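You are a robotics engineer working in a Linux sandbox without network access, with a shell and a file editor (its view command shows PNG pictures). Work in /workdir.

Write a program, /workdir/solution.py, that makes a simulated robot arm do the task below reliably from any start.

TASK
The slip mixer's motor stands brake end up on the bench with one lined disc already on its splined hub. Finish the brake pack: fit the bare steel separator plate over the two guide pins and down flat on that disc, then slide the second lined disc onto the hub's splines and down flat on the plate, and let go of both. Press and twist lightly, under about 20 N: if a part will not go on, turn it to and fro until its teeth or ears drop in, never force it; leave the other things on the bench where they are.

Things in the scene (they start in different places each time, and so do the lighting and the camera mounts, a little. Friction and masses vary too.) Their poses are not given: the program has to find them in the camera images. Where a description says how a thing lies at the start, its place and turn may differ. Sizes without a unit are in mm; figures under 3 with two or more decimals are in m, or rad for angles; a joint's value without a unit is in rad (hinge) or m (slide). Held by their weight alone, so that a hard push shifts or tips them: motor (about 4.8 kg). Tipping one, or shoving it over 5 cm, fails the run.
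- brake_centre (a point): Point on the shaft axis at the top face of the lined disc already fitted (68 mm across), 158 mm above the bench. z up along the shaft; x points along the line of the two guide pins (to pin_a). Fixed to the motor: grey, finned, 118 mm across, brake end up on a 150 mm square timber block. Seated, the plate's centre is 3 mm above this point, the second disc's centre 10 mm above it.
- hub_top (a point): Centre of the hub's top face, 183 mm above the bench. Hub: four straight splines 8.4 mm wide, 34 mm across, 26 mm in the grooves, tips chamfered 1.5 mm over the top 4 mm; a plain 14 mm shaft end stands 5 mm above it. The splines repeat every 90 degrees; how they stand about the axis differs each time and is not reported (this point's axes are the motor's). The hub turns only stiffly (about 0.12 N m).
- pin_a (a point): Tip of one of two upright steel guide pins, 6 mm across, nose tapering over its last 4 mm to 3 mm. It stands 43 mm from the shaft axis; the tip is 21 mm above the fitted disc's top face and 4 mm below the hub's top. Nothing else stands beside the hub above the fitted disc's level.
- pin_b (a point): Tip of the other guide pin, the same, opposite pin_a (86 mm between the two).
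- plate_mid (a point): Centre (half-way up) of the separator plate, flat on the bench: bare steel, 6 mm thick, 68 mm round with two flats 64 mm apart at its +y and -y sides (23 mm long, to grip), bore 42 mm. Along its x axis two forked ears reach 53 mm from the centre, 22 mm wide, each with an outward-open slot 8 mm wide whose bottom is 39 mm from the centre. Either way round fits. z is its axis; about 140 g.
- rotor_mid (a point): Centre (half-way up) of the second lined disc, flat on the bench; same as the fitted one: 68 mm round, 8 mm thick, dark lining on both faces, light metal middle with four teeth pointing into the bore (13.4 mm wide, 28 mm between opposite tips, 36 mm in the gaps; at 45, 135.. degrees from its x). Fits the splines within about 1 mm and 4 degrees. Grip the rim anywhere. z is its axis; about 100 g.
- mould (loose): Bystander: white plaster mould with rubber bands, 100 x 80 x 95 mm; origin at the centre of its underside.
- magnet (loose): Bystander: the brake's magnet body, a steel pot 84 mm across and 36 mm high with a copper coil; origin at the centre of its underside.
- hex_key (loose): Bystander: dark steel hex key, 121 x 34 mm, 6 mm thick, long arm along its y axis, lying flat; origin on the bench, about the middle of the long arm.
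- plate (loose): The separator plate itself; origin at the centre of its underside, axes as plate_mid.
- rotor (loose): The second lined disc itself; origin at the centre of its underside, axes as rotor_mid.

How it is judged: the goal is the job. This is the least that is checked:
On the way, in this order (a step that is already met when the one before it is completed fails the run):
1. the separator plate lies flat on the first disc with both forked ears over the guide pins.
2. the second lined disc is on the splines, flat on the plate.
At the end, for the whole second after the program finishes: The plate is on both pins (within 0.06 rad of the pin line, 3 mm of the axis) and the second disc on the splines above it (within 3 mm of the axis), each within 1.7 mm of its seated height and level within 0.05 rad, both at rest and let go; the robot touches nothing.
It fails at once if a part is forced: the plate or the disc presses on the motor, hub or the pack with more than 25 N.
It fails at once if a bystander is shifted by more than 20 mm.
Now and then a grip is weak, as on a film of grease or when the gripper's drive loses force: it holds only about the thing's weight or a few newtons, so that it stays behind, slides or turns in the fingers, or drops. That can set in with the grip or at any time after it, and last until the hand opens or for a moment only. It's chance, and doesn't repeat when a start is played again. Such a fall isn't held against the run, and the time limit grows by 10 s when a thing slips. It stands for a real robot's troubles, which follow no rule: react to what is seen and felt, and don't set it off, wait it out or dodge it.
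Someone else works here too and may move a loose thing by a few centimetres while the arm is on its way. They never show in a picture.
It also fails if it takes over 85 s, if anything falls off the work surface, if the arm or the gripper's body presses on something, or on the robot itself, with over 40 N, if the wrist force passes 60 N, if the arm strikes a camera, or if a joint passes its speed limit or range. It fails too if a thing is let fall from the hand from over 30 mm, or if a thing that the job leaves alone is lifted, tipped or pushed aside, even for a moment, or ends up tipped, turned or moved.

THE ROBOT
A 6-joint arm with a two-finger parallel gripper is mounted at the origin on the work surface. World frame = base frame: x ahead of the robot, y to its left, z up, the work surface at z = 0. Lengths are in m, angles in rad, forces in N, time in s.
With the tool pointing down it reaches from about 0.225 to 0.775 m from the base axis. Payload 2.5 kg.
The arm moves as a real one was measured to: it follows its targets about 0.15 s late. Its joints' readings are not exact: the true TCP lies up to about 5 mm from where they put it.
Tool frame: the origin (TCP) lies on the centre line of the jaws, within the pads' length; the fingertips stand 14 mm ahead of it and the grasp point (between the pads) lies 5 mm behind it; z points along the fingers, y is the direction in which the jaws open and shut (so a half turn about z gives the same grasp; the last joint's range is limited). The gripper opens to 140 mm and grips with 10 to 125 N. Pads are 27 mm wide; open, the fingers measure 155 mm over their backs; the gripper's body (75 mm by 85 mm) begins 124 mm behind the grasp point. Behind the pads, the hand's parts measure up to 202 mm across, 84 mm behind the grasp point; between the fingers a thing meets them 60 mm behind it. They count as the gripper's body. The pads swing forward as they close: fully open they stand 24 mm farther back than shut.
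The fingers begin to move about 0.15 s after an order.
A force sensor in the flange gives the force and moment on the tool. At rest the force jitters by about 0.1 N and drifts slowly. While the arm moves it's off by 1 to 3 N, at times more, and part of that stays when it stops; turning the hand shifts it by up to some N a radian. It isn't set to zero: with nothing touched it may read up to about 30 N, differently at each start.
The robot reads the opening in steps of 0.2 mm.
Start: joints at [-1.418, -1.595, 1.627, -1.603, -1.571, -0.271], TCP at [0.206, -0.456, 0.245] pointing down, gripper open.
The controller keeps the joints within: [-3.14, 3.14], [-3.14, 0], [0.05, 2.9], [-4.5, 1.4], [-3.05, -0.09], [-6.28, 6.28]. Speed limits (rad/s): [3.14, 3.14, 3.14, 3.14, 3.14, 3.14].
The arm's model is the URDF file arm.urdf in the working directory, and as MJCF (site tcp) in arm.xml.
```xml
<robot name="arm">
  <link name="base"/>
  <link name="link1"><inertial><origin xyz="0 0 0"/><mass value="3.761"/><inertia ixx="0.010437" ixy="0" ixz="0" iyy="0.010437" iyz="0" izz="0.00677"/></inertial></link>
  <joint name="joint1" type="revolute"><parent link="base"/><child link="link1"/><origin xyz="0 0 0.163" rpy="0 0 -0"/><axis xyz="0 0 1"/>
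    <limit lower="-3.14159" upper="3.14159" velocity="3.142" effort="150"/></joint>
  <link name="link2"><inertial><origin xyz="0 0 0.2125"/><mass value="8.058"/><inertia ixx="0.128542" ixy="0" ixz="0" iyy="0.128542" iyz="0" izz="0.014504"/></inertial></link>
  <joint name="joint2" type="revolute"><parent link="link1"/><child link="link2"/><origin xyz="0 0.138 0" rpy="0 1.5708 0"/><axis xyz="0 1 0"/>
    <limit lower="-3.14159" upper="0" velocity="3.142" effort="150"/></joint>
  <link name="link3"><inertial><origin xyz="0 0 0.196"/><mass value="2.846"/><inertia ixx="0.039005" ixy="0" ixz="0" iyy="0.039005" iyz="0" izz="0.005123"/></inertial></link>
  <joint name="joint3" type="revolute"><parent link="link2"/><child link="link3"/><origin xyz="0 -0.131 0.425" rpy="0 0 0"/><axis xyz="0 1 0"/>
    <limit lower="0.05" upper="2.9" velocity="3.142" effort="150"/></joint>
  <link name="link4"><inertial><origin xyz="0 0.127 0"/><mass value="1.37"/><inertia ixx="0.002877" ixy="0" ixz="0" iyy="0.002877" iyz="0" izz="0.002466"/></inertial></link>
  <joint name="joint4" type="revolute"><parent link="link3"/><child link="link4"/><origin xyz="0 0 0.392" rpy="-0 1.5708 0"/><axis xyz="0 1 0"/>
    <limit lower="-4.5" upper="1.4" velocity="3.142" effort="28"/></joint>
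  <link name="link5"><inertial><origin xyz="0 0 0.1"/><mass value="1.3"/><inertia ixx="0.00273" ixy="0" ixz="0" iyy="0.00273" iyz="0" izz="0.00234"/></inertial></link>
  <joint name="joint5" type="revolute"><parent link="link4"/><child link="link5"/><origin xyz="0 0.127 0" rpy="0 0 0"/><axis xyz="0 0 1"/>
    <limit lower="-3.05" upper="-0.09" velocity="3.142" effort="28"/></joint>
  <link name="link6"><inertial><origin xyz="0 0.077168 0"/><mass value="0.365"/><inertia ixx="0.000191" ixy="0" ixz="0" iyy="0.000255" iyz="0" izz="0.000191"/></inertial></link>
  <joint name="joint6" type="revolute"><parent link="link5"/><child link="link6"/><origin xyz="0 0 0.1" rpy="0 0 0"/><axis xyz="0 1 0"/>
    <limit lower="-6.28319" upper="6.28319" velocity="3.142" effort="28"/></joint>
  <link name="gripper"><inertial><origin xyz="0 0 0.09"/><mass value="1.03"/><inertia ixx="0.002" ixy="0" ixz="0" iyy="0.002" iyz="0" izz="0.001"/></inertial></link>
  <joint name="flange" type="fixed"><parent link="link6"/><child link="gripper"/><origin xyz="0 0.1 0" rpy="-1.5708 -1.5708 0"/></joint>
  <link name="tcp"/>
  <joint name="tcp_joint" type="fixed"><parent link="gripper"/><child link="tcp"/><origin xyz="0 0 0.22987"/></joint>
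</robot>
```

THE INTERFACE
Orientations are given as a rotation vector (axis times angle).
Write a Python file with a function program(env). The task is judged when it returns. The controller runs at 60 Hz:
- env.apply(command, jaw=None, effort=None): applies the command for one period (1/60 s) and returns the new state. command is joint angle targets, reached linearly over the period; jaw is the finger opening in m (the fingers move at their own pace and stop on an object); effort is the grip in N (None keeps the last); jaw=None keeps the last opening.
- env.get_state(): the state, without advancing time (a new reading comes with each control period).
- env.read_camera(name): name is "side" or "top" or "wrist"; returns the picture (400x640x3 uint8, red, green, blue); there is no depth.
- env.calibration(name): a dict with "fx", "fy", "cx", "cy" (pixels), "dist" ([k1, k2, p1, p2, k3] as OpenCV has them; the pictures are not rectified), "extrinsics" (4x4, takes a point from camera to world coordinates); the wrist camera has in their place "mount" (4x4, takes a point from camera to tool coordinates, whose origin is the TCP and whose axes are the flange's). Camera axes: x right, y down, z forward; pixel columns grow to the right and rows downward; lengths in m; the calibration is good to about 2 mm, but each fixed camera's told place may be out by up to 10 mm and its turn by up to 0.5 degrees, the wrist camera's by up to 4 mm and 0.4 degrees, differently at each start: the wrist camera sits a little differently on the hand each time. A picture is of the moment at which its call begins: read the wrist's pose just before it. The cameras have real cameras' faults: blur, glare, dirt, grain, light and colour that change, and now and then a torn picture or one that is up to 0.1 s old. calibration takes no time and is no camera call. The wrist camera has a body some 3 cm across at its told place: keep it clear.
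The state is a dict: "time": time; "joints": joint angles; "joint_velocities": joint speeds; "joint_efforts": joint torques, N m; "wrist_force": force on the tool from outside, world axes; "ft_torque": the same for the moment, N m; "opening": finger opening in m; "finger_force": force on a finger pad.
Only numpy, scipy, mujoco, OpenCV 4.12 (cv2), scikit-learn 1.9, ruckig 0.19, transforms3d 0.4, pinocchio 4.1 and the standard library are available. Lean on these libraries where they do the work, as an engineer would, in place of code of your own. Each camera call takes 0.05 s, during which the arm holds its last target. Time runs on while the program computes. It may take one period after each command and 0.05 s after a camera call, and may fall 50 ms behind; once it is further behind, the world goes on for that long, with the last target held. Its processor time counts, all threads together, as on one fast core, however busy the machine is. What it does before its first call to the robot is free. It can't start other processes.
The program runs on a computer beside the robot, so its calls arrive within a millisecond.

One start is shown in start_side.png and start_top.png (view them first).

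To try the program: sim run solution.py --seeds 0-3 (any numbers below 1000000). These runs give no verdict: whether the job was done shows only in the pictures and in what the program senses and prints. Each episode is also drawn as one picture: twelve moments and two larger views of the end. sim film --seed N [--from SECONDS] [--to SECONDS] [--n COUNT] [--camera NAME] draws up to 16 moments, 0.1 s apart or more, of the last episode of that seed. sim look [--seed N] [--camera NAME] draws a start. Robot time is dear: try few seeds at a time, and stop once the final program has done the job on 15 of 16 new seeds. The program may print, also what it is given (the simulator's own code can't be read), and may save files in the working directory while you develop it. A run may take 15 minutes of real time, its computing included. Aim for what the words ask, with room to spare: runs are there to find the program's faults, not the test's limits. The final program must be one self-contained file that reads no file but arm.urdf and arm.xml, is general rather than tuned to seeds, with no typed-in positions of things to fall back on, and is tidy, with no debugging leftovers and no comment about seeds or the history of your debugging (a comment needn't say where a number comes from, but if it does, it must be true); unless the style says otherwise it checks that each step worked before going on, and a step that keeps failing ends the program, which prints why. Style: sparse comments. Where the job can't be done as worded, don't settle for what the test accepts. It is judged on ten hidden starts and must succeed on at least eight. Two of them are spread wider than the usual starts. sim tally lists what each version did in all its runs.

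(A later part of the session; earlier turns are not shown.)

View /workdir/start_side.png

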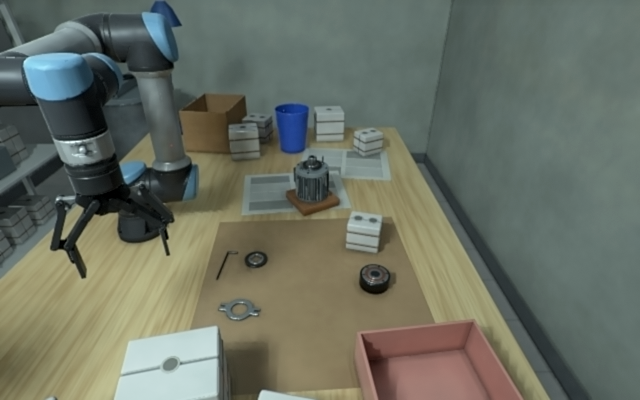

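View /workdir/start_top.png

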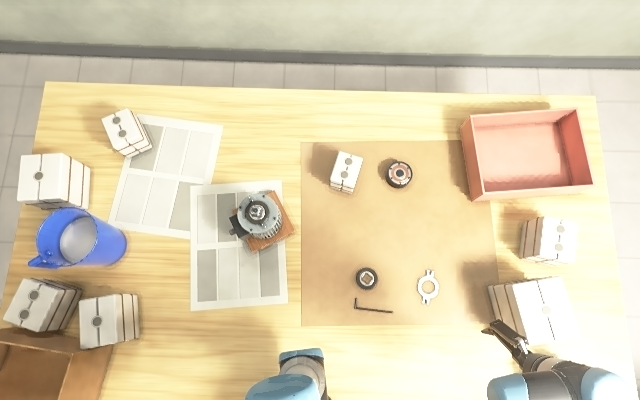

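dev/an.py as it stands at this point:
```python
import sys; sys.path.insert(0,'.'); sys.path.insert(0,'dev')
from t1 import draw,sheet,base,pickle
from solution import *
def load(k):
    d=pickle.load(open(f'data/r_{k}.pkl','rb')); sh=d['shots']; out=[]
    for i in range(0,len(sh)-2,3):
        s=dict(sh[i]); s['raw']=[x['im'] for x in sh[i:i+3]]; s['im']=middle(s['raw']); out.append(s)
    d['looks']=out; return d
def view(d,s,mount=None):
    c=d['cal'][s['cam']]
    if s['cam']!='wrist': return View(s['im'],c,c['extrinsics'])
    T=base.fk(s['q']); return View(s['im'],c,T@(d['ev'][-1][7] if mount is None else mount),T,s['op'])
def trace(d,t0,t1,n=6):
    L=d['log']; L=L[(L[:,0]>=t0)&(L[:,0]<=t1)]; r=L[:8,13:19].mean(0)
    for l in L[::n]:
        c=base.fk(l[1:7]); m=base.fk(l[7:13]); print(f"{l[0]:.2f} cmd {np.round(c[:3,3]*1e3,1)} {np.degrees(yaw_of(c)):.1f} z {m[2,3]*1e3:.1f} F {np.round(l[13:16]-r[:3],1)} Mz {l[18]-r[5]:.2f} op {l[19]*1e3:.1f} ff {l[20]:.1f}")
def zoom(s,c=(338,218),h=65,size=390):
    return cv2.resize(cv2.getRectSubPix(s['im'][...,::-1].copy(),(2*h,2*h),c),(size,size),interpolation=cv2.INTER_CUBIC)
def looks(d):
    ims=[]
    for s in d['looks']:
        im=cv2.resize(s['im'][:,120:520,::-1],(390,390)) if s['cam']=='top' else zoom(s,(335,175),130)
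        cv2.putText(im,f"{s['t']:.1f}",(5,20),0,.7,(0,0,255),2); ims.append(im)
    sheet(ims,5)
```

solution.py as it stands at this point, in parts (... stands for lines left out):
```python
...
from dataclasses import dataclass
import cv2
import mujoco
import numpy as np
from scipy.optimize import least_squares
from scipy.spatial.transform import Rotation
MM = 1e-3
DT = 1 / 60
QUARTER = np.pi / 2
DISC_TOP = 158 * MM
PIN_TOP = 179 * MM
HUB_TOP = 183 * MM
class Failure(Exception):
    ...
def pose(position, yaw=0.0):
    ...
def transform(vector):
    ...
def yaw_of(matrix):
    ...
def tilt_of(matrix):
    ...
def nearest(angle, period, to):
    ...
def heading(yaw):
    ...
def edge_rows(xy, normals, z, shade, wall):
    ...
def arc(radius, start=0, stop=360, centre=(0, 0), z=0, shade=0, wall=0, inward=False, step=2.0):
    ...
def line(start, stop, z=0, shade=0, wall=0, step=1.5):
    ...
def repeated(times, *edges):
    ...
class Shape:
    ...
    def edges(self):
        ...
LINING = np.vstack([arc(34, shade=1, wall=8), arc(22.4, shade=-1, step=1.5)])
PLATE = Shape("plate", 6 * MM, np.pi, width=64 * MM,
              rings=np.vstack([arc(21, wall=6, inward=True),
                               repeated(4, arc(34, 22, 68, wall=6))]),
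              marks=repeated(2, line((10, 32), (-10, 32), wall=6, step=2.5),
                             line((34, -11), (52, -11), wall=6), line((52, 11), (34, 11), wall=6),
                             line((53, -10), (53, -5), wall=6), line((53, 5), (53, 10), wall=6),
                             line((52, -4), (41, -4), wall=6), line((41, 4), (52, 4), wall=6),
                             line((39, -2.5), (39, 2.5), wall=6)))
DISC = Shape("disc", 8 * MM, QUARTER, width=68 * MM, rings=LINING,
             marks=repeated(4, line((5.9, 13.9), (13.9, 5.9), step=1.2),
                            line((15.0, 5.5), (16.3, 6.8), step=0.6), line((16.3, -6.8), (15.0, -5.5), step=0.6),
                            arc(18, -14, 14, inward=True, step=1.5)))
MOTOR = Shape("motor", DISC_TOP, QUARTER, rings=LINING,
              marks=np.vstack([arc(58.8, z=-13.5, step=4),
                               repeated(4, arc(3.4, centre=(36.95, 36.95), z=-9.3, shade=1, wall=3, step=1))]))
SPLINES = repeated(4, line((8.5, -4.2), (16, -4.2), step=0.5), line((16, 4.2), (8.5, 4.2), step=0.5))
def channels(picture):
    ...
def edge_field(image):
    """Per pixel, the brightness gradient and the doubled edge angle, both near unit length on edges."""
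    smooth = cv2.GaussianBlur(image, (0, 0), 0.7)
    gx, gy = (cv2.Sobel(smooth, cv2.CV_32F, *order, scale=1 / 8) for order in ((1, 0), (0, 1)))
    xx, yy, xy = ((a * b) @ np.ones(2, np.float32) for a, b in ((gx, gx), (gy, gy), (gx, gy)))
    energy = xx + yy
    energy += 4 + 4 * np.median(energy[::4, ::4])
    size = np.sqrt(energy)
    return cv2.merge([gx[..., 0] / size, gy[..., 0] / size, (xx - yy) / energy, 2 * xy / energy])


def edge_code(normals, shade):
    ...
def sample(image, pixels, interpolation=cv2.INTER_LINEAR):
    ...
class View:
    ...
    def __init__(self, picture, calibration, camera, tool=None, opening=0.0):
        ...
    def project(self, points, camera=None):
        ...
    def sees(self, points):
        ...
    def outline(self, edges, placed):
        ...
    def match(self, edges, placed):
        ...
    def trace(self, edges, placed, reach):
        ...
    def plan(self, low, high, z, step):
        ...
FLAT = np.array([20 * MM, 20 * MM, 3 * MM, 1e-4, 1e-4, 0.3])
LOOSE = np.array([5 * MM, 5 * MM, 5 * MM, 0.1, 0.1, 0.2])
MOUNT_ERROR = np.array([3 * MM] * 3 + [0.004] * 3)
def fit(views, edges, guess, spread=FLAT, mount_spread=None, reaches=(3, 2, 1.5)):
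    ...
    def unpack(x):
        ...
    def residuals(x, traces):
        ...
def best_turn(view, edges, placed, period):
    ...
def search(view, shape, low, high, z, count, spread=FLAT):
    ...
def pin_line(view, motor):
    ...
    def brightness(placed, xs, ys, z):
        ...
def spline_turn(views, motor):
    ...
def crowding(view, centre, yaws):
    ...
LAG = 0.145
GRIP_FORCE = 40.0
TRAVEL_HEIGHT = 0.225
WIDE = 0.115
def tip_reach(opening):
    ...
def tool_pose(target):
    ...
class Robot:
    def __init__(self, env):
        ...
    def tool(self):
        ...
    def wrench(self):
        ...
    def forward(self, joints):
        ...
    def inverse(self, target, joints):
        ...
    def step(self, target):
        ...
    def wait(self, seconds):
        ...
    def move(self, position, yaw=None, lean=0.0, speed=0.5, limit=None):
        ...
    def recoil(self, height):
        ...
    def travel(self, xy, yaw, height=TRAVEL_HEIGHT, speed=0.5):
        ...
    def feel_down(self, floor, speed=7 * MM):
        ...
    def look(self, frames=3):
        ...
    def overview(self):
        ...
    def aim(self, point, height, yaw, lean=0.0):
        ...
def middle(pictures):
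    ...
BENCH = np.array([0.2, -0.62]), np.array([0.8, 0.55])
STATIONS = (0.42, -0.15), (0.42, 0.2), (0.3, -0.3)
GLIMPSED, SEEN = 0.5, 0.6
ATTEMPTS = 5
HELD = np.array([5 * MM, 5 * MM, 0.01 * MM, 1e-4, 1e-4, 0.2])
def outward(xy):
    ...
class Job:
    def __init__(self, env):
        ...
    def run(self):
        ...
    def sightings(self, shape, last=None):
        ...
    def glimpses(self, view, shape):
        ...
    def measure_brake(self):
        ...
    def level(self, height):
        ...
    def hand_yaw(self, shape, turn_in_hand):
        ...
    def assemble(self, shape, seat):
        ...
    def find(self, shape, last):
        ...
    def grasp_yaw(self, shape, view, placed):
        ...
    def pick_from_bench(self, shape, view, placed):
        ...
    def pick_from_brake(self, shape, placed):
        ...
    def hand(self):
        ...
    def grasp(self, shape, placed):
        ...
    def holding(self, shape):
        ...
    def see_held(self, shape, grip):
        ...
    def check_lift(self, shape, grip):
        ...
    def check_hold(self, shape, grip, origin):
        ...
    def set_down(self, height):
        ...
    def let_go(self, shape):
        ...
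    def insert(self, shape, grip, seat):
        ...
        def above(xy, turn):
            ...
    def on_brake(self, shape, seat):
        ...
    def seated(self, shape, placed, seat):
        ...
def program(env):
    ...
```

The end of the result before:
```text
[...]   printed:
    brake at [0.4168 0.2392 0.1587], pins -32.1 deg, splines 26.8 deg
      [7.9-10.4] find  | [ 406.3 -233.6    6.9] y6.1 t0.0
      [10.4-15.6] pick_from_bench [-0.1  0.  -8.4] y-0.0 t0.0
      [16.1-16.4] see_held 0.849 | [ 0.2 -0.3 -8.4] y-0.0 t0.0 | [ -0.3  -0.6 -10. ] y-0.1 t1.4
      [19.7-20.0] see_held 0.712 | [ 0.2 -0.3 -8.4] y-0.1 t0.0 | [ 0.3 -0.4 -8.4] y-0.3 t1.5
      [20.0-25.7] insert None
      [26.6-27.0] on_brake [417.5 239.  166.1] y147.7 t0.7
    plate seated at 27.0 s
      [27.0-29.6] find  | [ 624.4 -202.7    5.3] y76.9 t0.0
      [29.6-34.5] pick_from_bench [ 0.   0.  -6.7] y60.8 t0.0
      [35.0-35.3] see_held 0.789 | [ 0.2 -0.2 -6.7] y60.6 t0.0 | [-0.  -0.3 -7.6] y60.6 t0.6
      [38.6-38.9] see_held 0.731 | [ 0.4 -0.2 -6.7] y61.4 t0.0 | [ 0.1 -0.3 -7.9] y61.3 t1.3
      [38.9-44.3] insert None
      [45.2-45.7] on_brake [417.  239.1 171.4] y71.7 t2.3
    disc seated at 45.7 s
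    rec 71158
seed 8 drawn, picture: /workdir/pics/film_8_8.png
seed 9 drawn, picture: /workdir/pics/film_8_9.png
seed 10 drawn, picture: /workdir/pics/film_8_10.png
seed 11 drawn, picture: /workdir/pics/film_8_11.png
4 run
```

```bash
cd /workdir; python - <<'E'
import sys; sys.path.insert(0,'dev')
from an import *
d=load(52338); trace(d,35.5,39.6,4); print(); trace(d,45.5,49,6); looks(d)
E
```

View /workdir/data/m.png

```text
35.62 cmd [ 388.9 -411.9   50. ] -106.6 z 50.0 F [ 0.1  0.1 -0.4] Mz 0.00 op 86.0 ff 0.0
35.68 cmd [ 388.9 -411.8   47.1] -106.6 z 50.0 F [ 0.1 -0.  -0.1] Mz 0.00 op 86.0 ff 0.0
35.75 cmd [ 388.9 -411.7   38.2] -106.6 z 48.9 F [ 0.  -0.1  0.5] Mz -0.01 op 86.0 ff 0.0
35.82 cmd [ 388.9 -411.7   27.1] -106.6 z 44.5 F [-0.3  0.6  1.4] Mz -0.00 op 86.0 ff 0.0
35.88 cmd [ 388.9 -411.6   19.5] -106.6 z 36.8 F [-0.2 -0.7  0.5] Mz -0.00 op 86.0 ff 0.0
35.95 cmd [ 388.9 -411.6   17.9] -106.6 z 28.3 F [-0.8  0.5 -0.4] Mz -0.01 op 86.0 ff 0.0
36.02 cmd [ 388.9 -411.6   17.9] -106.6 z 22.5 F [ 0.1  0.  -1.3] Mz -0.01 op 86.0 ff 0.0
36.08 cmd [ 388.9 -411.6   17.9] -106.6 z 19.8 F [ 1.1  0.5 -0.9] Mz -0.01 op 86.0 ff 0.0
36.15 cmd [ 388.9 -411.6   17.9] -106.6 z 18.6 F [ 0.9  0.4 -0.2] Mz -0.01 op 86.0 ff 0.0
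36.22 cmd [ 388.9 -411.6   17.8] -106.6 z 18.2 F [ 0.7  0.5 -0.2] Mz 0.00 op 86.0 ff 0.0
36.28 cmd [ 388.9 -411.6   17.3] -106.6 z 18.0 F [0.9 0.2 0.2] Mz -0.01 op 86.0 ff 0.0
36.35 cmd [ 388.9 -411.6   16.9] -106.6 z 17.7 F [0.5 0.4 0.1] Mz -0.00 op 86.0 ff 0.0
36.42 cmd [ 388.9 -411.6   16.4] -106.6 z 17.3 F [0.5 0.1 0.3] Mz -0.00 op 86.0 ff 0.0
36.48 cmd [ 388.9 -411.6   15.9] -106.6 z 16.9 F [0.3 0.2 0.5] Mz 0.00 op 86.0 ff 0.0
36.55 cmd [ 388.9 -411.6   15.5] -106.6 z 16.4 F [0.  0.4 0. ] Mz 0.00 op 86.0 ff 0.0
36.62 cmd [ 388.9 -411.6   15. ] -106.6 z 15.9 F [0.1 0.2 0.1] Mz 0.00 op 86.0 ff 0.0
36.68 cmd [ 388.9 -411.6   14.5] -106.6 z 15.5 F [ 0.2  0.3 -0.3] Mz 0.00 op 86.0 ff 0.0
36.75 cmd [ 388.9 -411.6   14.1] -106.6 z 15.0 F [ 0.5  0.2 -0.2] Mz -0.00 op 86.0 ff 0.0
36.82 cmd [ 388.9 -411.6   13.6] -106.6 z 14.6 F [ 0.2 -0.2  0.2] Mz -0.01 op 86.0 ff 0.0
36.88 cmd [ 388.9 -411.6   13.1] -106.6 z 14.1 F [0.6 0.2 0.2] Mz 0.01 op 86.0 ff 0.0
36.95 cmd [ 388.9 -411.6   12.7] -106.6 z 13.6 F [ 0.5  0.2 -0.2] Mz -0.00 op 86.0 ff 0.0
37.02 cmd [ 388.9 -411.6   12.2] -106.6 z 13.1 F [0.7 0.4 0.3] Mz 0.00 op 86.0 ff 0.0
37.08 cmd [ 388.9 -411.6   11.7] -106.6 z 12.7 F [0.3 0.4 0.4] Mz 0.00 op 86.0 ff 0.0
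37.15 cmd [ 388.9 -411.6   11.3] -106.6 z 12.2 F [0.1 0.4 0.6] Mz 0.00 op 86.0 ff 0.0
37.22 cmd [ 388.9 -411.6   10.8] -106.6 z 11.8 F [ 0.2 -0.  -0. ] Mz 0.00 op 86.0 ff 0.0
37.28 cmd [ 388.9 -411.6   10.3] -106.6 z 11.3 F [0.7 0.6 0.5] Mz 0.00 op 86.0 ff 0.0
37.35 cmd [ 388.9 -411.6    9.9] -106.6 z 10.8 F [0.3 0.2 0.6] Mz -0.00 op 86.0 ff 0.0
37.42 cmd [ 388.9 -411.6    9.4] -106.6 z 10.4 F [0.5 0.4 0.1] Mz 0.00 op 86.0 ff 0.0
37.48 cmd [ 388.9 -411.6    8.9] -106.6 z 9.9 F [ 0.8  0.2 -0. ] Mz -0.00 op 86.0 ff 0.0
37.55 cmd [ 388.9 -411.6    8.5] -106.6 z 9.4 F [ 0.6  0.1 -0.1] Mz -0.00 op 86.0 ff 0.0
37.62 cmd [ 388.9 -411.6    9.7] -106.6 z 9.1 F [-1.4  3.2  8.2] Mz 0.11 op 86.0 ff 4.2
37.68 cmd [ 388.9 -411.6   11.6] -106.6 z 9.3 F [ 0.7  0.5 -0.1] Mz 0.00 op 86.0 ff 0.1
37.75 cmd [ 388.9 -411.6   13.5] -106.6 z 10.1 F [ 0.7  0.8 -0.8] Mz -0.00 op 86.0 ff 0.0
37.82 cmd [ 388.9 -411.6   13.5] -106.6 z 11.7 F [ 1.2 -0.2 -0.6] Mz -0.02 op 86.0 ff 0.0
37.88 cmd [ 388.9 -411.6   13.5] -106.6 z 12.7 F [ 0.6  0.2 -0.3] Mz -0.01 op 86.0 ff 0.0
37.95 cmd [ 388.9 -411.6   13.5] -106.6 z 13.2 F [ 0.8 -0.2 -0.1] Mz -0.02 op 86.0 ff 0.0
38.02 cmd [ 388.9 -411.6   13.5] -106.6 z 13.4 F [ 0.9 -0.6 -0.4] Mz -0.01 op 86.0 ff 0.0
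38.08 cmd [ 388.9 -411.6   13.5] -106.6 z 13.5 F [ 1.1 -0.2 -0.3] Mz -0.02 op 86.0 ff 0.0
38.30 cmd [ 388.9 -411.6   13.5] -106.6 z 13.5 F [ 0.9 -0.2 -0.7] Mz -0.01 op 86.0 ff 0.0
38.37 cmd [ 388.9 -411.6   13.5] -106.6 z 13.5 F [ 0.7 -0.2 -0.6] Mz -0.02 op 86.0 ff 0.0
38.43 cmd [ 388.9 -411.6   13.5] -106.6 z 13.5 F [ 1.  -0.4 -0.6] Mz -0.01 op 76.0 ff 0.0
38.50 cmd [ 388.9 -411.6   13.5] -106.6 z 14.0 F [1.4 0.  5.4] Mz -0.02 op 64.7 ff 40.8
38.57 cmd [ 388.9 -411.6   13.5] -106.6 z 14.0 F [0.5 0.6 6.2] Mz -0.02 op 64.7 ff 40.9
38.63 cmd [ 388.9 -411.6   13.5] -106.6 z 14.0 F [ 0.8 -0.3  1.8] Mz -0.00 op 64.7 ff 40.8
38.70 cmd [ 388.9 -411.6   13.5] -106.6 z 13.9 F [ 1.  -0.6 -0.6] Mz -0.01 op 65.2 ff 32.7
38.77 cmd [ 388.9 -411.6   13.6] -106.6 z 13.6 F [ 0.7 -0.6 -0.2] Mz -0.01 op 67.0 ff 6.0
38.83 cmd [ 388.9 -411.6   15.1] -106.6 z 13.6 F [ 0.8 -0.1 -0.6] Mz -0.01 op 67.0 ff 5.0
38.90 cmd [ 388.9 -411.6   19.2] -106.6 z 14.1 F [ 0.5 -0.2 -1.5] Mz -0.01 op 67.0 ff 4.9
38.97 cmd [ 388.9 -411.6   25.2] -106.6 z 16.2 F [ 0.5 -0.5 -0.9] Mz 0.00 op 67.0 ff 4.3
39.03 cmd [ 388.9 -411.6   31.5] -106.6 z 20.1 F [ 0.6 -0.4  0.3] Mz -0.01 op 67.0 ff 1.9
39.10 cmd [ 388.9 -411.6   36.2] -106.6 z 25.4 F [ 0.6  0.7 -0.4] Mz -0.01 op 49.2 ff 0.0
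39.17 cmd [ 388.9 -411.6   38.3] -106.6 z 30.7 F [ 0.8 -0.4  0.2] Mz -0.01 op 48.0 ff 0.0
39.23 cmd [ 388.9 -411.6   38.5] -106.6 z 34.7 F [ 0.4 -0.5 -0.3] Mz -0.01 op 48.0 ff 0.0
39.30 cmd [ 388.9 -411.6   38.5] -106.6 z 36.9 F [ 0.4  0.1 -0.7] Mz -0.01 op 48.0 ff 0.0
39.37 cmd [ 388.9 -411.6   38.5] -106.6 z 37.9 F [ 0.7 -0.4 -0.4] Mz -0.01 op 48.0 ff 0.0
39.43 cmd [ 388.9 -411.6   38.5] -106.6 z 38.3 F [ 0.5  0.  -0.5] Mz -0.02 op 48.0 ff 0.0
39.50 cmd [ 388.9 -411.6   38.5] -106.6 z 38.4 F [ 0.4  0.2 -0.4] Mz -0.01 op 48.0 ff 0.0

45.50 cmd [ 388.7 -411.3   17.6] -121.6 z 24.7 F [ 0.2 -0.4 -0. ] Mz 0.00 op 86.0 ff 0.0
45.60 cmd [ 388.7 -411.3   17.6] -121.6 z 19.5 F [-0.6  0.1  0.6] Mz -0.00 op 86.0 ff 0.0
45.70 cmd [ 388.7 -411.3   17.6] -121.6 z 18.1 F [ 0.3 -0.4  1.3] Mz -0.00 op 86.0 ff 0.0
45.80 cmd [ 388.7 -411.3   17. ] -121.6 z 17.7 F [ 0.2 -0.7  1.3] Mz -0.02 op 86.0 ff 0.0
45.90 cmd [ 388.7 -411.3   16.3] -121.6 z 17.2 F [ 0.2 -0.5  1.3] Mz -0.02 op 86.0 ff 0.0
46.00 cmd [ 388.7 -411.3   15.6] -121.6 z 16.6 F [ 0.6 -0.7  1.3] Mz -0.02 op 86.0 ff 0.0
46.10 cmd [ 388.7 -411.3   14.9] -121.6 z 15.9 F [ 0.2 -0.8  1.2] Mz -0.01 op 86.0 ff 0.0
46.20 cmd [ 388.7 -411.3   14.2] -121.6 z 15.2 F [ 0.3 -0.4  0.9] Mz -0.01 op 86.0 ff 0.0
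46.30 cmd [ 388.7 -411.3   13.5] -121.6 z 14.5 F [0.  0.1 1.3] Mz 0.00 op 86.0 ff 0.0
46.40 cmd [ 388.7 -411.3   12.8] -121.6 z 13.8 F [ 0.3 -0.3  1. ] Mz -0.00 op 86.0 ff 0.0
46.50 cmd [ 388.7 -411.3   12.1] -121.6 z 13.1 F [0.  0.1 0.9] Mz 0.01 op 86.0 ff 0.0
46.60 cmd [ 388.7 -411.3   11.4] -121.6 z 12.4 F [0.2 0.1 1.7] Mz -0.00 op 86.0 ff 0.0
46.70 cmd [ 388.7 -411.3   10.7] -121.6 z 11.7 F [-0.1 -0.3  1.3] Mz -0.01 op 86.0 ff 0.0
46.80 cmd [ 388.7 -411.3   10. ] -121.6 z 11.0 F [ 0.2 -0.2  0.8] Mz -0.00 op 86.0 ff 0.0
46.90 cmd [ 388.7 -411.3    9.3] -121.6 z 10.3 F [-0.2 -0.1  0.8] Mz -0.01 op 86.0 ff 0.0
47.00 cmd [ 388.7 -411.3    8.6] -121.6 z 9.6 F [-0.1 -0.3  1. ] Mz 0.00 op 86.0 ff 0.0
47.10 cmd [ 388.7 -411.4    9.7] -121.6 z 9.1 F [-1.9  3.2 10.3] Mz 0.08 op 86.0 ff 4.6
47.20 cmd [ 388.7 -411.4   12.9] -121.6 z 9.6 F [ 0.6 -0.2  0.8] Mz -0.00 op 86.0 ff 0.0
47.30 cmd [ 388.7 -411.4   13.5] -121.6 z 11.7 F [ 0.5 -0.2  1.4] Mz -0.01 op 86.0 ff 0.0
47.40 cmd [ 388.7 -411.4   13.5] -121.6 z 13.0 F [ 0.4 -0.   0.9] Mz -0.01 op 86.0 ff 0.0
47.50 cmd [ 388.7 -411.4   13.5] -121.6 z 13.4 F [ 0.6 -0.5  0.8] Mz -0.00 op 86.0 ff 0.0
47.75 cmd [ 388.7 -411.4   13.5] -121.6 z 13.5 F [ 0.4 -0.3  0.8] Mz -0.00 op 86.0 ff 0.0
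47.85 cmd [ 388.7 -411.4   13.5] -121.6 z 13.5 F [ 0.4 -0.2  0.7] Mz 0.00 op 86.0 ff 0.0
47.95 cmd [ 388.7 -411.4   13.5] -121.6 z 13.5 F [0.  0.7 4. ] Mz -0.01 op 67.9 ff 2.6
48.05 cmd [ 388.7 -411.4   13.5] -121.6 z 14.1 F [0.4 0.8 8.8] Mz -0.02 op 64.9 ff 39.8
48.15 cmd [ 388.7 -411.4   13.5] -121.6 z 14.1 F [0.2 0.8 8.9] Mz -0.01 op 64.9 ff 39.8
48.25 cmd [ 388.7 -411.4   13.6] -121.6 z 14.1 F [0.3 0.6 8.6] Mz -0.02 op 64.9 ff 39.8
48.35 cmd [ 388.7 -411.4   16.8] -121.6 z 14.2 F [ 1.1 -1.1  2.2] Mz 0.01 op 64.9 ff 40.2
48.45 cmd [ 388.7 -411.4   25.2] -121.6 z 16.1 F [ 0.2 -0.5 -1.5] Mz -0.01 op 64.9 ff 40.6
48.55 cmd [ 388.7 -411.4   34.1] -121.6 z 22.6 F [-0.  -0.3 -1.2] Mz 0.00 op 64.9 ff 40.6
48.65 cmd [ 388.7 -411.4   38.3] -121.6 z 30.6 F [0.4 0.8 0.1] Mz 0.00 op 64.9 ff 40.6
48.75 cmd [ 388.7 -411.4   38.5] -121.6 z 35.9 F [-0.1 -0.7 -0.6] Mz -0.00 op 64.9 ff 40.6
48.85 cmd [ 388.7 -411.4   38.5] -121.6 z 37.8 F [ 0.2 -0.7 -1.2] Mz -0.01 op 64.9 ff 40.6
48.95 cmd [ 388.7 -411.4   38.5] -121.6 z 38.3 F [-0.  -0.6 -1.1] Mz -0.01 op 64.9 ff 40.6
```

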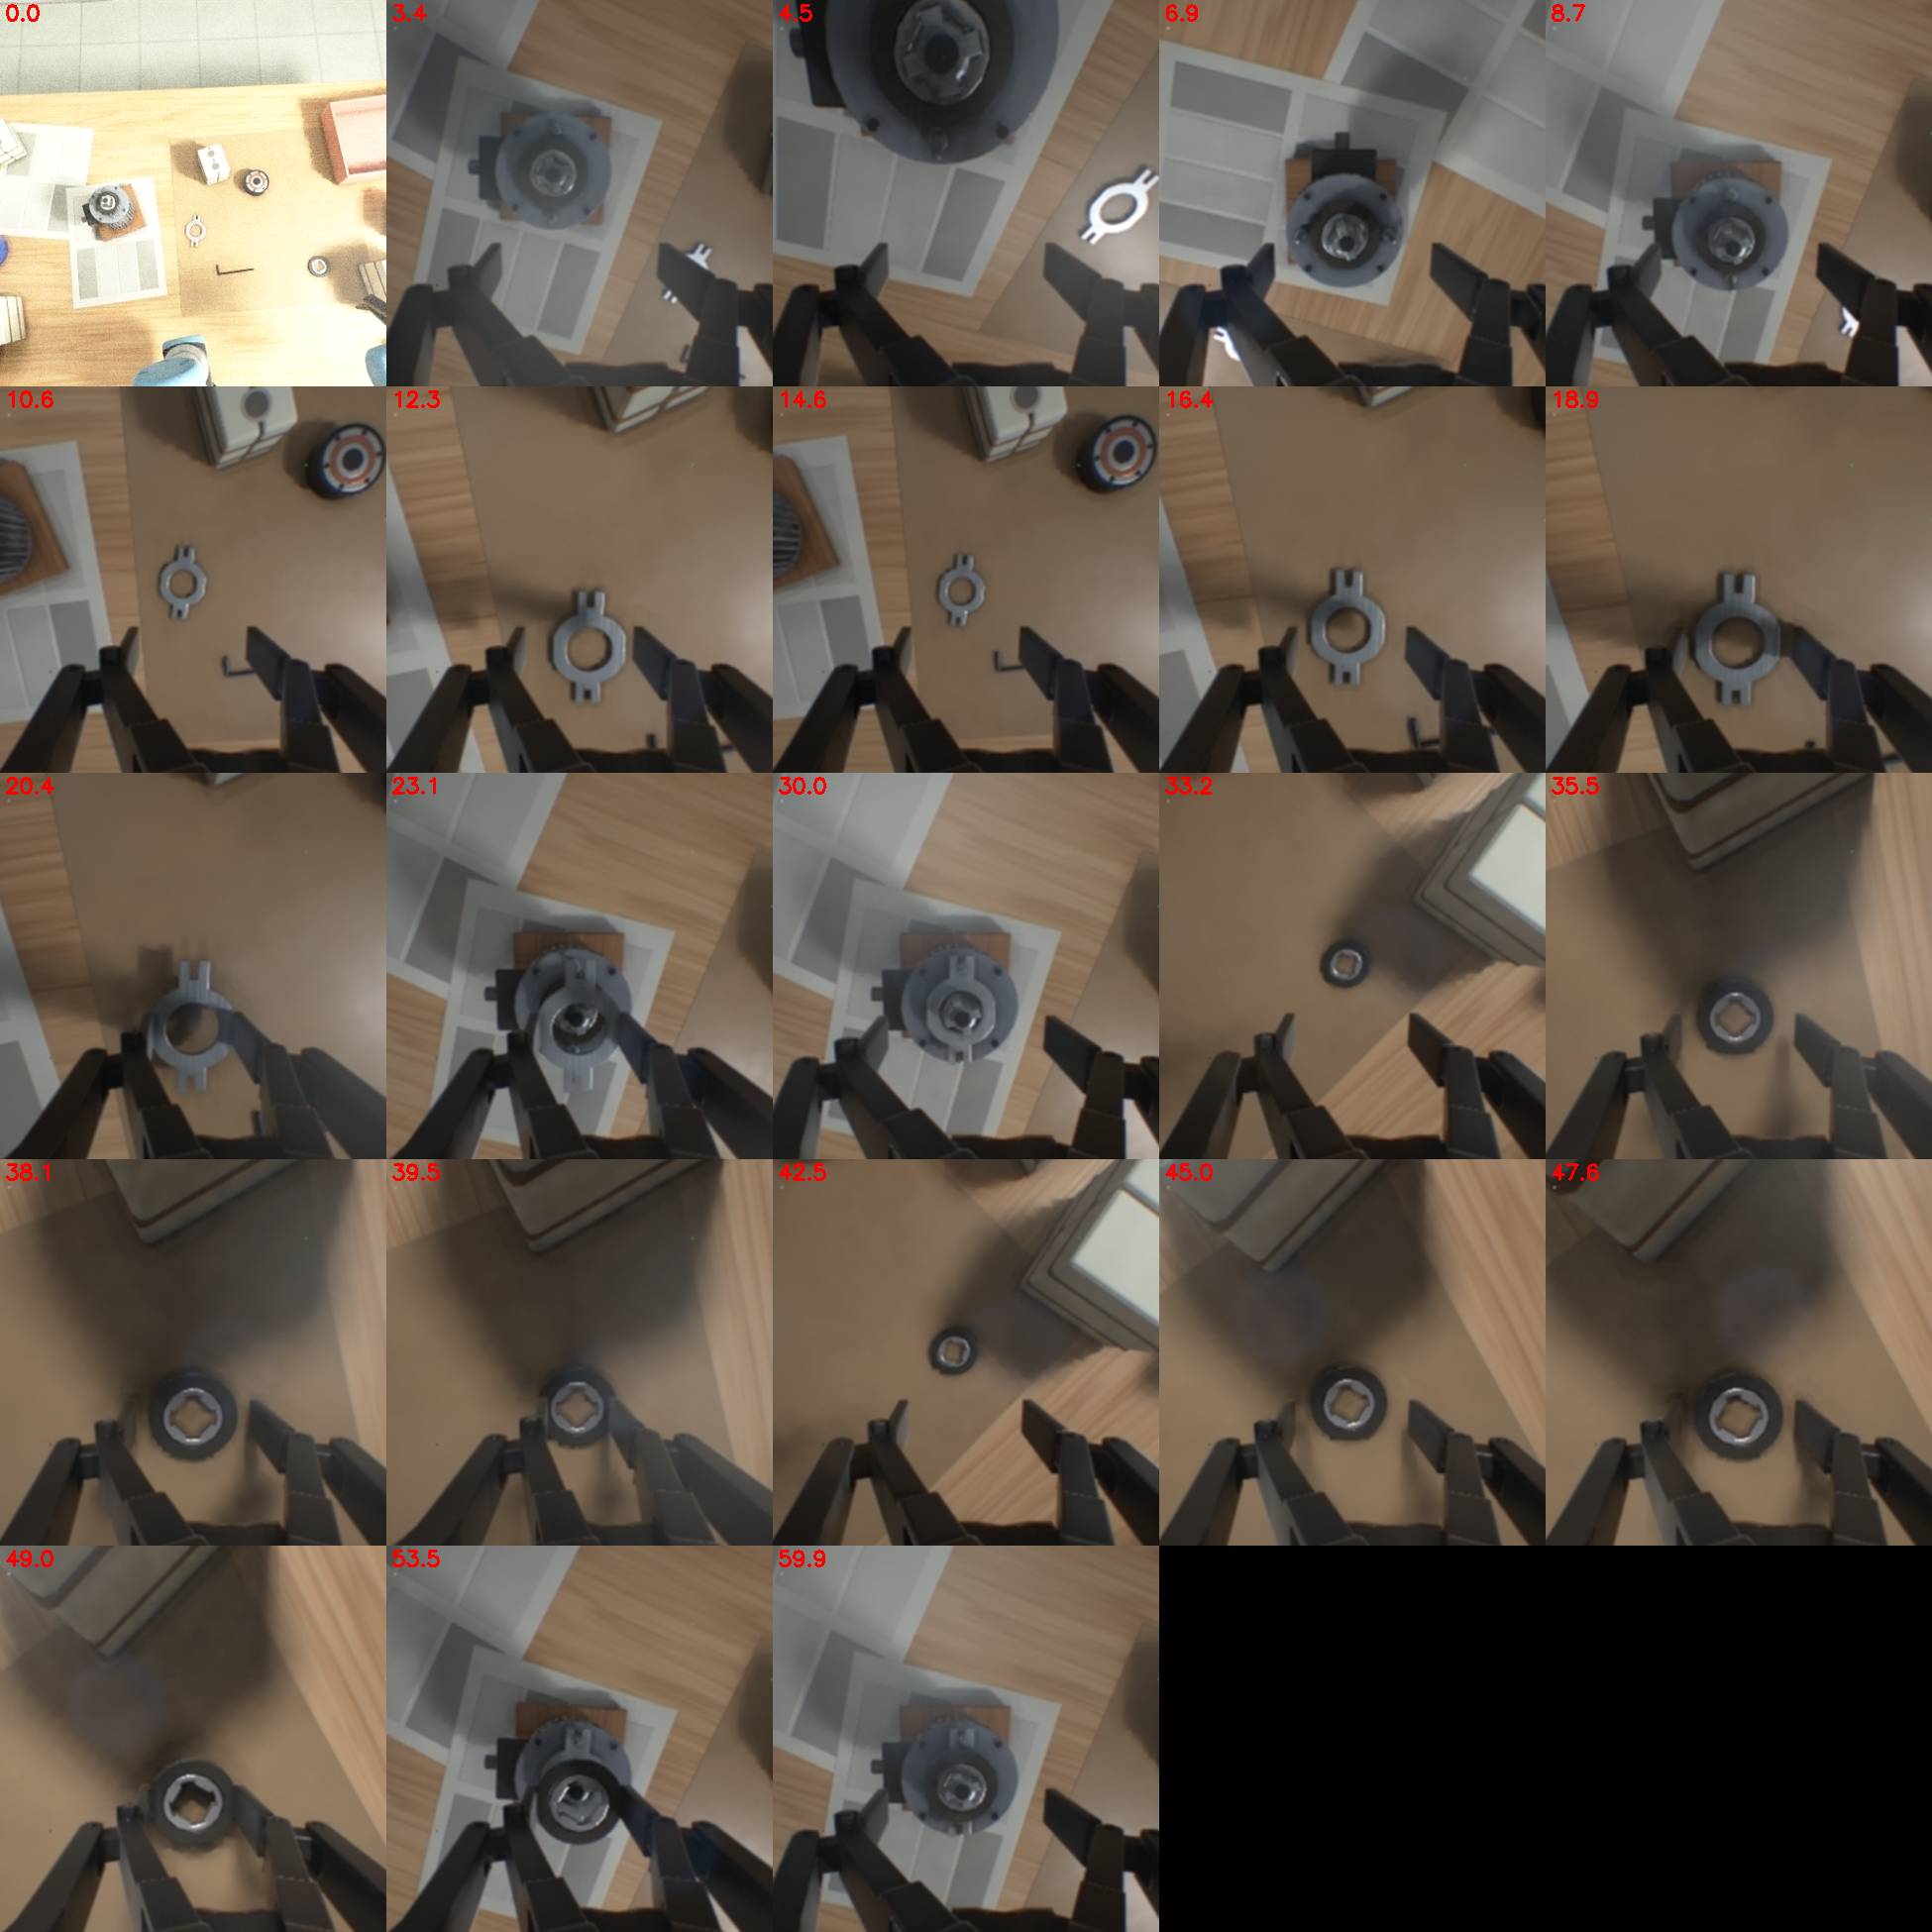

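```bash
cd /workdir; cat > dev/t3.py <<'E'
import sys,glob; sys.path.insert(0,'dev')
from an import *
import solution as S
keys=sys.argv[1:] or [f[7:-4] for f in sorted(glob.glob('data/r_*.pkl'))]
ims=[]
for k in keys:
    d=load(k); Lk=d['looks']; mb=[e for e in d['ev'] if e[0]=='measure_brake'][0]; motor,spl=mb[5],mb[6]
    W=[s for s in Lk if s['cam']=='wrist' and s['t']<=mb[2]+.01][-4:]
    top=view(d,Lk[0]); out=f'{k} top:'
    for sh in(MOTOR,PLATE,DISC):
        r=search(top,sh,*BENCH,sh.top,4); out+=f' {sh.name} {r[0][0]:.2f}/{r[1][0]:.2f}'
    V=[view(d,s) for s in W]
    out+=' | motor '+' '.join(f'{v.match(MOTOR.edges,fit([v],MOTOR.edges,motor)[0]):.2f}' for v in V)
    print(out)
    v=V[0]; m=fit([v],MOTOR.edges,motor)[0]
    def br(placed,xs,ys,z):
        x,y=np.meshgrid(xs,ys); p=np.dstack([x,y,np.full(x.shape,z)])*MM@placed[:3,:3].T+placed[:3,3]; return sample(v.image,v.project(p))[...,0]
    o=[m@pose([0,0,0],k*QUARTER) for k in range(4)]
    print('   box',np.round([br(x,np.arange(-20,21,2),np.arange(63,71,2),-13).mean() for x in o]),'pins',np.round([np.abs(np.diff(br(x,np.arange(39,49),np.arange(-7,8),0))).mean() for x in o],1))
    m=fit([V[1]],MOTOR.edges,motor)[0]
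    sc=V[1].match(SPLINES,np.array([pose(m[:3,3]+[0,0,.025],spl+np.radians(a)) for a in range(-45,45,3)])); print('   spl',np.round(sc*100).astype(int))
    ims.append(draw(V[1],W[1]['im'],SPLINES[::3],pose(m[:3,3]+[0,0,.025],spl),320,.03))
    ims.append(draw(V[1],W[1]['im'],SPLINES[:1],pose(m[:3,3]+[0,0,.025],spl),320,.03))
sheet(ims,6)
E
python dev/t3.py
```

View /workdir/data/m.png

```text
27117 top: motor 0.89/0.40 plate 0.80/0.40 disc 0.76/0.37 | motor 0.87 0.84 0.88 0.91
   box [ 58. 161. 200. 219.] pins [8.3 6.2 5.3 2. ]
   spl [-24 -20 -20 -18  -9  -6 -17 -31 -32 -21 -12 -11  -5   3  20  32  20  11 -16 -22 -19 -26 -25 -27 -19 -14 -19 -21 -12 -22]
42000 top: motor 0.84/0.49 plate 0.87/0.37 disc 0.76/0.40 | motor 0.83 0.78 0.85 0.88
   box [ 17. 128. 135. 111.] pins [6.9 1.  5.  1. ]
   spl [-38 -36 -26 -15 -13 -17 -27 -32 -31 -30 -25 -17 -19 -10  16  29  17   6 -18 -26 -22 -27 -35 -34 -29 -21 -18 -22 -24 -29]
52338 top: motor 0.87/0.46 plate 0.73/0.47 disc 0.72/0.40 | motor 0.76 0.81 0.85 0.84
   box [ 56. 138. 132.  95.] pins [1.6 2.3 2.5 0.6]
   spl [-27 -22 -16 -13 -13 -18 -20 -19 -18 -18 -20 -21 -22 -12  11  21  13   6 -11 -20 -16 -21 -23 -21 -19 -14 -10  -9  -9 -19]
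71158 top: motor 0.88/0.51 plate 0.82/0.41 disc 0.76/0.39 | motor 0.81 0.76 0.82 0.86
   box [ 17. 109. 119. 138.] pins [5.4 3.1 4.6 1. ]
   spl [-34 -24  -7  -4   0 -10 -26 -29 -30 -27 -24 -24 -13   5  18  36  21  -6 -27 -29 -32 -32 -31 -29 -25 -19 -11 -12 -21 -29]
94455 top: motor 0.85/0.48 plate 0.85/0.39 disc 0.77/0.39 | motor 0.81 0.74 0.79 0.86
   box [ 19. 114. 149. 121.] pins [8.6 3.6 5.  1.5]
   spl [-33 -27 -19 -23 -12 -15 -26 -32 -34 -32 -21 -23 -19   3  20  33  19   2 -18 -20 -15 -26 -36 -30 -23 -11 -11 -14 -10 -26]
```

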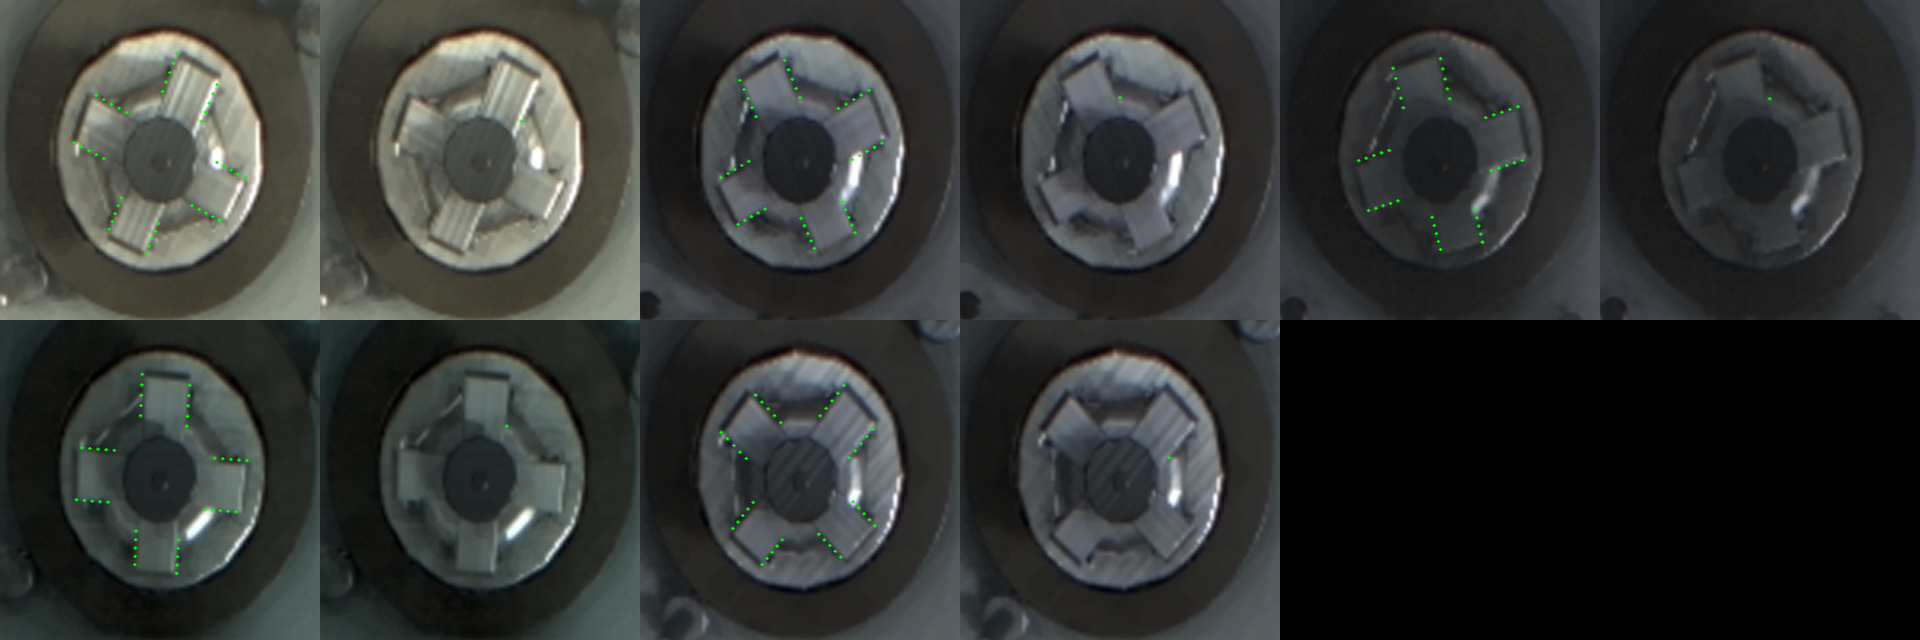

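```bash
cd /workdir; cat > dev/t4.py <<'E'
import sys,glob; sys.path.insert(0,'dev')
from an import *
for k in sys.argv[1:] or [f[7:-4] for f in sorted(glob.glob('data/r_*.pkl'))]:
    d=load(k); Lk=d['looks']; mb=[e for e in d['ev'] if e[0]=='measure_brake'][0]; motor,spl=mb[5],mb[6]
    ob=[e for e in d['ev'] if e[0]=='on_brake']
    at=lambda t:view(d,[s for s in Lk if s['t']<=t+.01][-1])
    def ev(v,sh,seat):
        out=[];ax=motor[:2,3]
        c=[search(v,sh,ax-.02,ax+.02,motor[2,3]-DISC_TOP+h+sh.top,1)[0][1] for h in np.linspace(seat,HUB_TOP,3)]+[pose([*ax,motor[2,3]-DISC_TOP+seat+sh.top],yaw_of(motor) if sh is PLATE else spl)]
        for P in c:
            P=fit([v],sh.edges,P,LOOSE)[0]; out.append(f'r{v.match(sh.rings,P):.2f} m{v.match(sh.marks,P):.2f} z{(P-motor)[2,3]*1e3:.0f}')
        return ' | '.join(out)
    print(k); print(' plate/bare ',ev(at(mb[2]),PLATE,DISC_TOP)); print(' plate/plate',ev(at(ob[0][2]),PLATE,DISC_TOP))
    print(' disc/plate ',ev(at(ob[0][2]),DISC,DISC_TOP+.006)); print(' disc/disc  ',ev(at(ob[-1][2]),DISC,DISC_TOP+.006))
E
python dev/t4.py; sed -i 's/energy += 4 + 4 \*/energy += 1 + 4 */' solution.py dev/a_vision.py; echo; python dev/t4.py 52338 71158;  python dev/t3.py | grep top
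```

```text
27117
 plate/bare  r0.67 m0.23 z6 | r0.75 m0.10 z17 | r0.73 m0.09 z26 | r0.75 m0.17 z3
 plate/plate r0.64 m0.61 z4 | r0.64 m0.61 z4 | r0.65 m0.60 z6 | r0.64 m0.61 z4
 disc/plate  r0.41 m0.21 z15 | r0.41 m0.21 z18 | r0.40 m0.19 z24 | r-0.23 m0.35 z16
 disc/disc   r0.87 m0.31 z13 | r0.87 m0.21 z13 | r0.87 m0.21 z13 | r0.87 m0.21 z13
42000
 plate/bare  r0.73 m0.17 z4 | r0.72 m0.06 z17 | r0.72 m0.07 z24 | r0.68 m0.15 z3
 plate/plate r0.71 m0.61 z7 | r0.71 m0.61 z7 | r0.71 m0.61 z7 | r0.71 m0.61 z7
 disc/plate  r0.37 m0.12 z19 | r0.40 m0.17 z24 | r0.43 m0.12 z33 | r-0.34 m0.31 z13
 disc/disc   r0.84 m0.17 z13 | r0.84 m0.18 z13 | r0.84 m0.18 z13 | r0.84 m0.14 z13
52338
 plate/bare  r0.56 m0.24 z9 | r0.57 m0.24 z13 | r0.64 m0.05 z24 | r0.58 m0.18 z4
 plate/plate r0.77 m0.68 z5 | r0.77 m0.68 z6 | r0.77 m0.68 z6 | r0.77 m0.68 z5
 disc/plate  r0.38 m0.11 z3 | r0.32 m0.18 z15 | r0.29 m0.27 z32 | r-0.37 m0.28 z18
 disc/disc   r0.82 m0.11 z13 | r0.82 m0.07 z13 | r0.82 m0.11 z14 | r0.82 m0.10 z13
71158
 plate/bare  r0.58 m0.16 z5 | r0.67 m0.06 z27 | r0.66 m0.06 z29 | r0.64 m0.04 z3
 plate/plate r0.70 m0.63 z7 | r0.71 m0.63 z7 | r0.71 m0.63 z7 | r0.70 m0.63 z7
 disc/plate  r0.39 m0.19 z15 | r0.39 m0.19 z18 | r0.36 m0.17 z22 | r-0.23 m0.32 z13
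 disc/disc   r0.80 m0.27 z12 | r0.79 m0.21 z12 | r0.80 m0.27 z13 | r0.79 m0.20 z12
94455
 plate/bare  r0.66 m0.19 z7 | r0.70 m0.03 z26 | r0.71 m0.06 z26 | r0.77 m0.07 z5
 plate/plate r0.67 m0.67 z5 | r0.67 m0.67 z5 | r0.68 m0.67 z6 | r0.67 m0.67 z5
 disc/plate  r0.43 m0.08 z15 | r0.43 m0.12 z19 | r0.38 m0.00 z26 | r-0.37 m0.20 z11
 disc/disc   r0.73 m0.41 z13 | r0.74 m0.41 z13 | r0.73 m0.31 z13 | r0.73 m0.31 z13

52338
 plate/bare  r0.60 m0.25 z9 | r0.62 m0.25 z14 | r0.69 m0.05 z24 | r0.62 m0.20 z4
 plate/plate r0.79 m0.69 z5 | r0.79 m0.69 z6 | r0.79 m0.70 z6 | r0.79 m0.69 z5
 disc/plate  r0.39 m0.13 z3 | r0.34 m0.19 z15 | r0.31 m0.30 z32 | r-0.38 m0.29 z18
 disc/disc   r0.85 m0.11 z13 | r0.85 m0.11 z13 | r0.85 m0.11 z14 | r0.85 m0.10 z13
71158
 plate/bare  r0.63 m0.15 z3 | r0.70 m0.07 z27 | r0.69 m0.06 z29 | r0.66 m0.05 z3
 plate/plate r0.72 m0.65 z7 | r0.72 m0.65 z7 | r0.72 m0.65 z7 | r0.72 m0.65 z7
 disc/plate  r0.40 m0.19 z15 | r0.39 m0.20 z18 | r0.36 m0.18 z22 | r-0.24 m0.33 z13
 disc/disc   r0.81 m0.28 z12 | r0.80 m0.21 z12 | r0.81 m0.29 z13 | r0.80 m0.21 z12
27117 top: motor 0.89/0.40 plate 0.80/0.40 disc 0.76/0.40 | motor 0.88 0.84 0.89 0.92
42000 top: motor 0.85/0.49 plate 0.87/0.36 disc 0.76/0.41 | motor 0.85 0.79 0.87 0.89
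52338 top: motor 0.88/0.46 plate 0.74/0.47 disc 0.73/0.40 | motor 0.79 0.84 0.86 0.87
71158 top: motor 0.89/0.51 plate 0.83/0.40 disc 0.76/0.40 | motor 0.83 0.78 0.84 0.87
94455 top: motor 0.85/0.48 plate 0.85/0.38 disc 0.77/0.39 | motor 0.82 0.75 0.81 0.87
```

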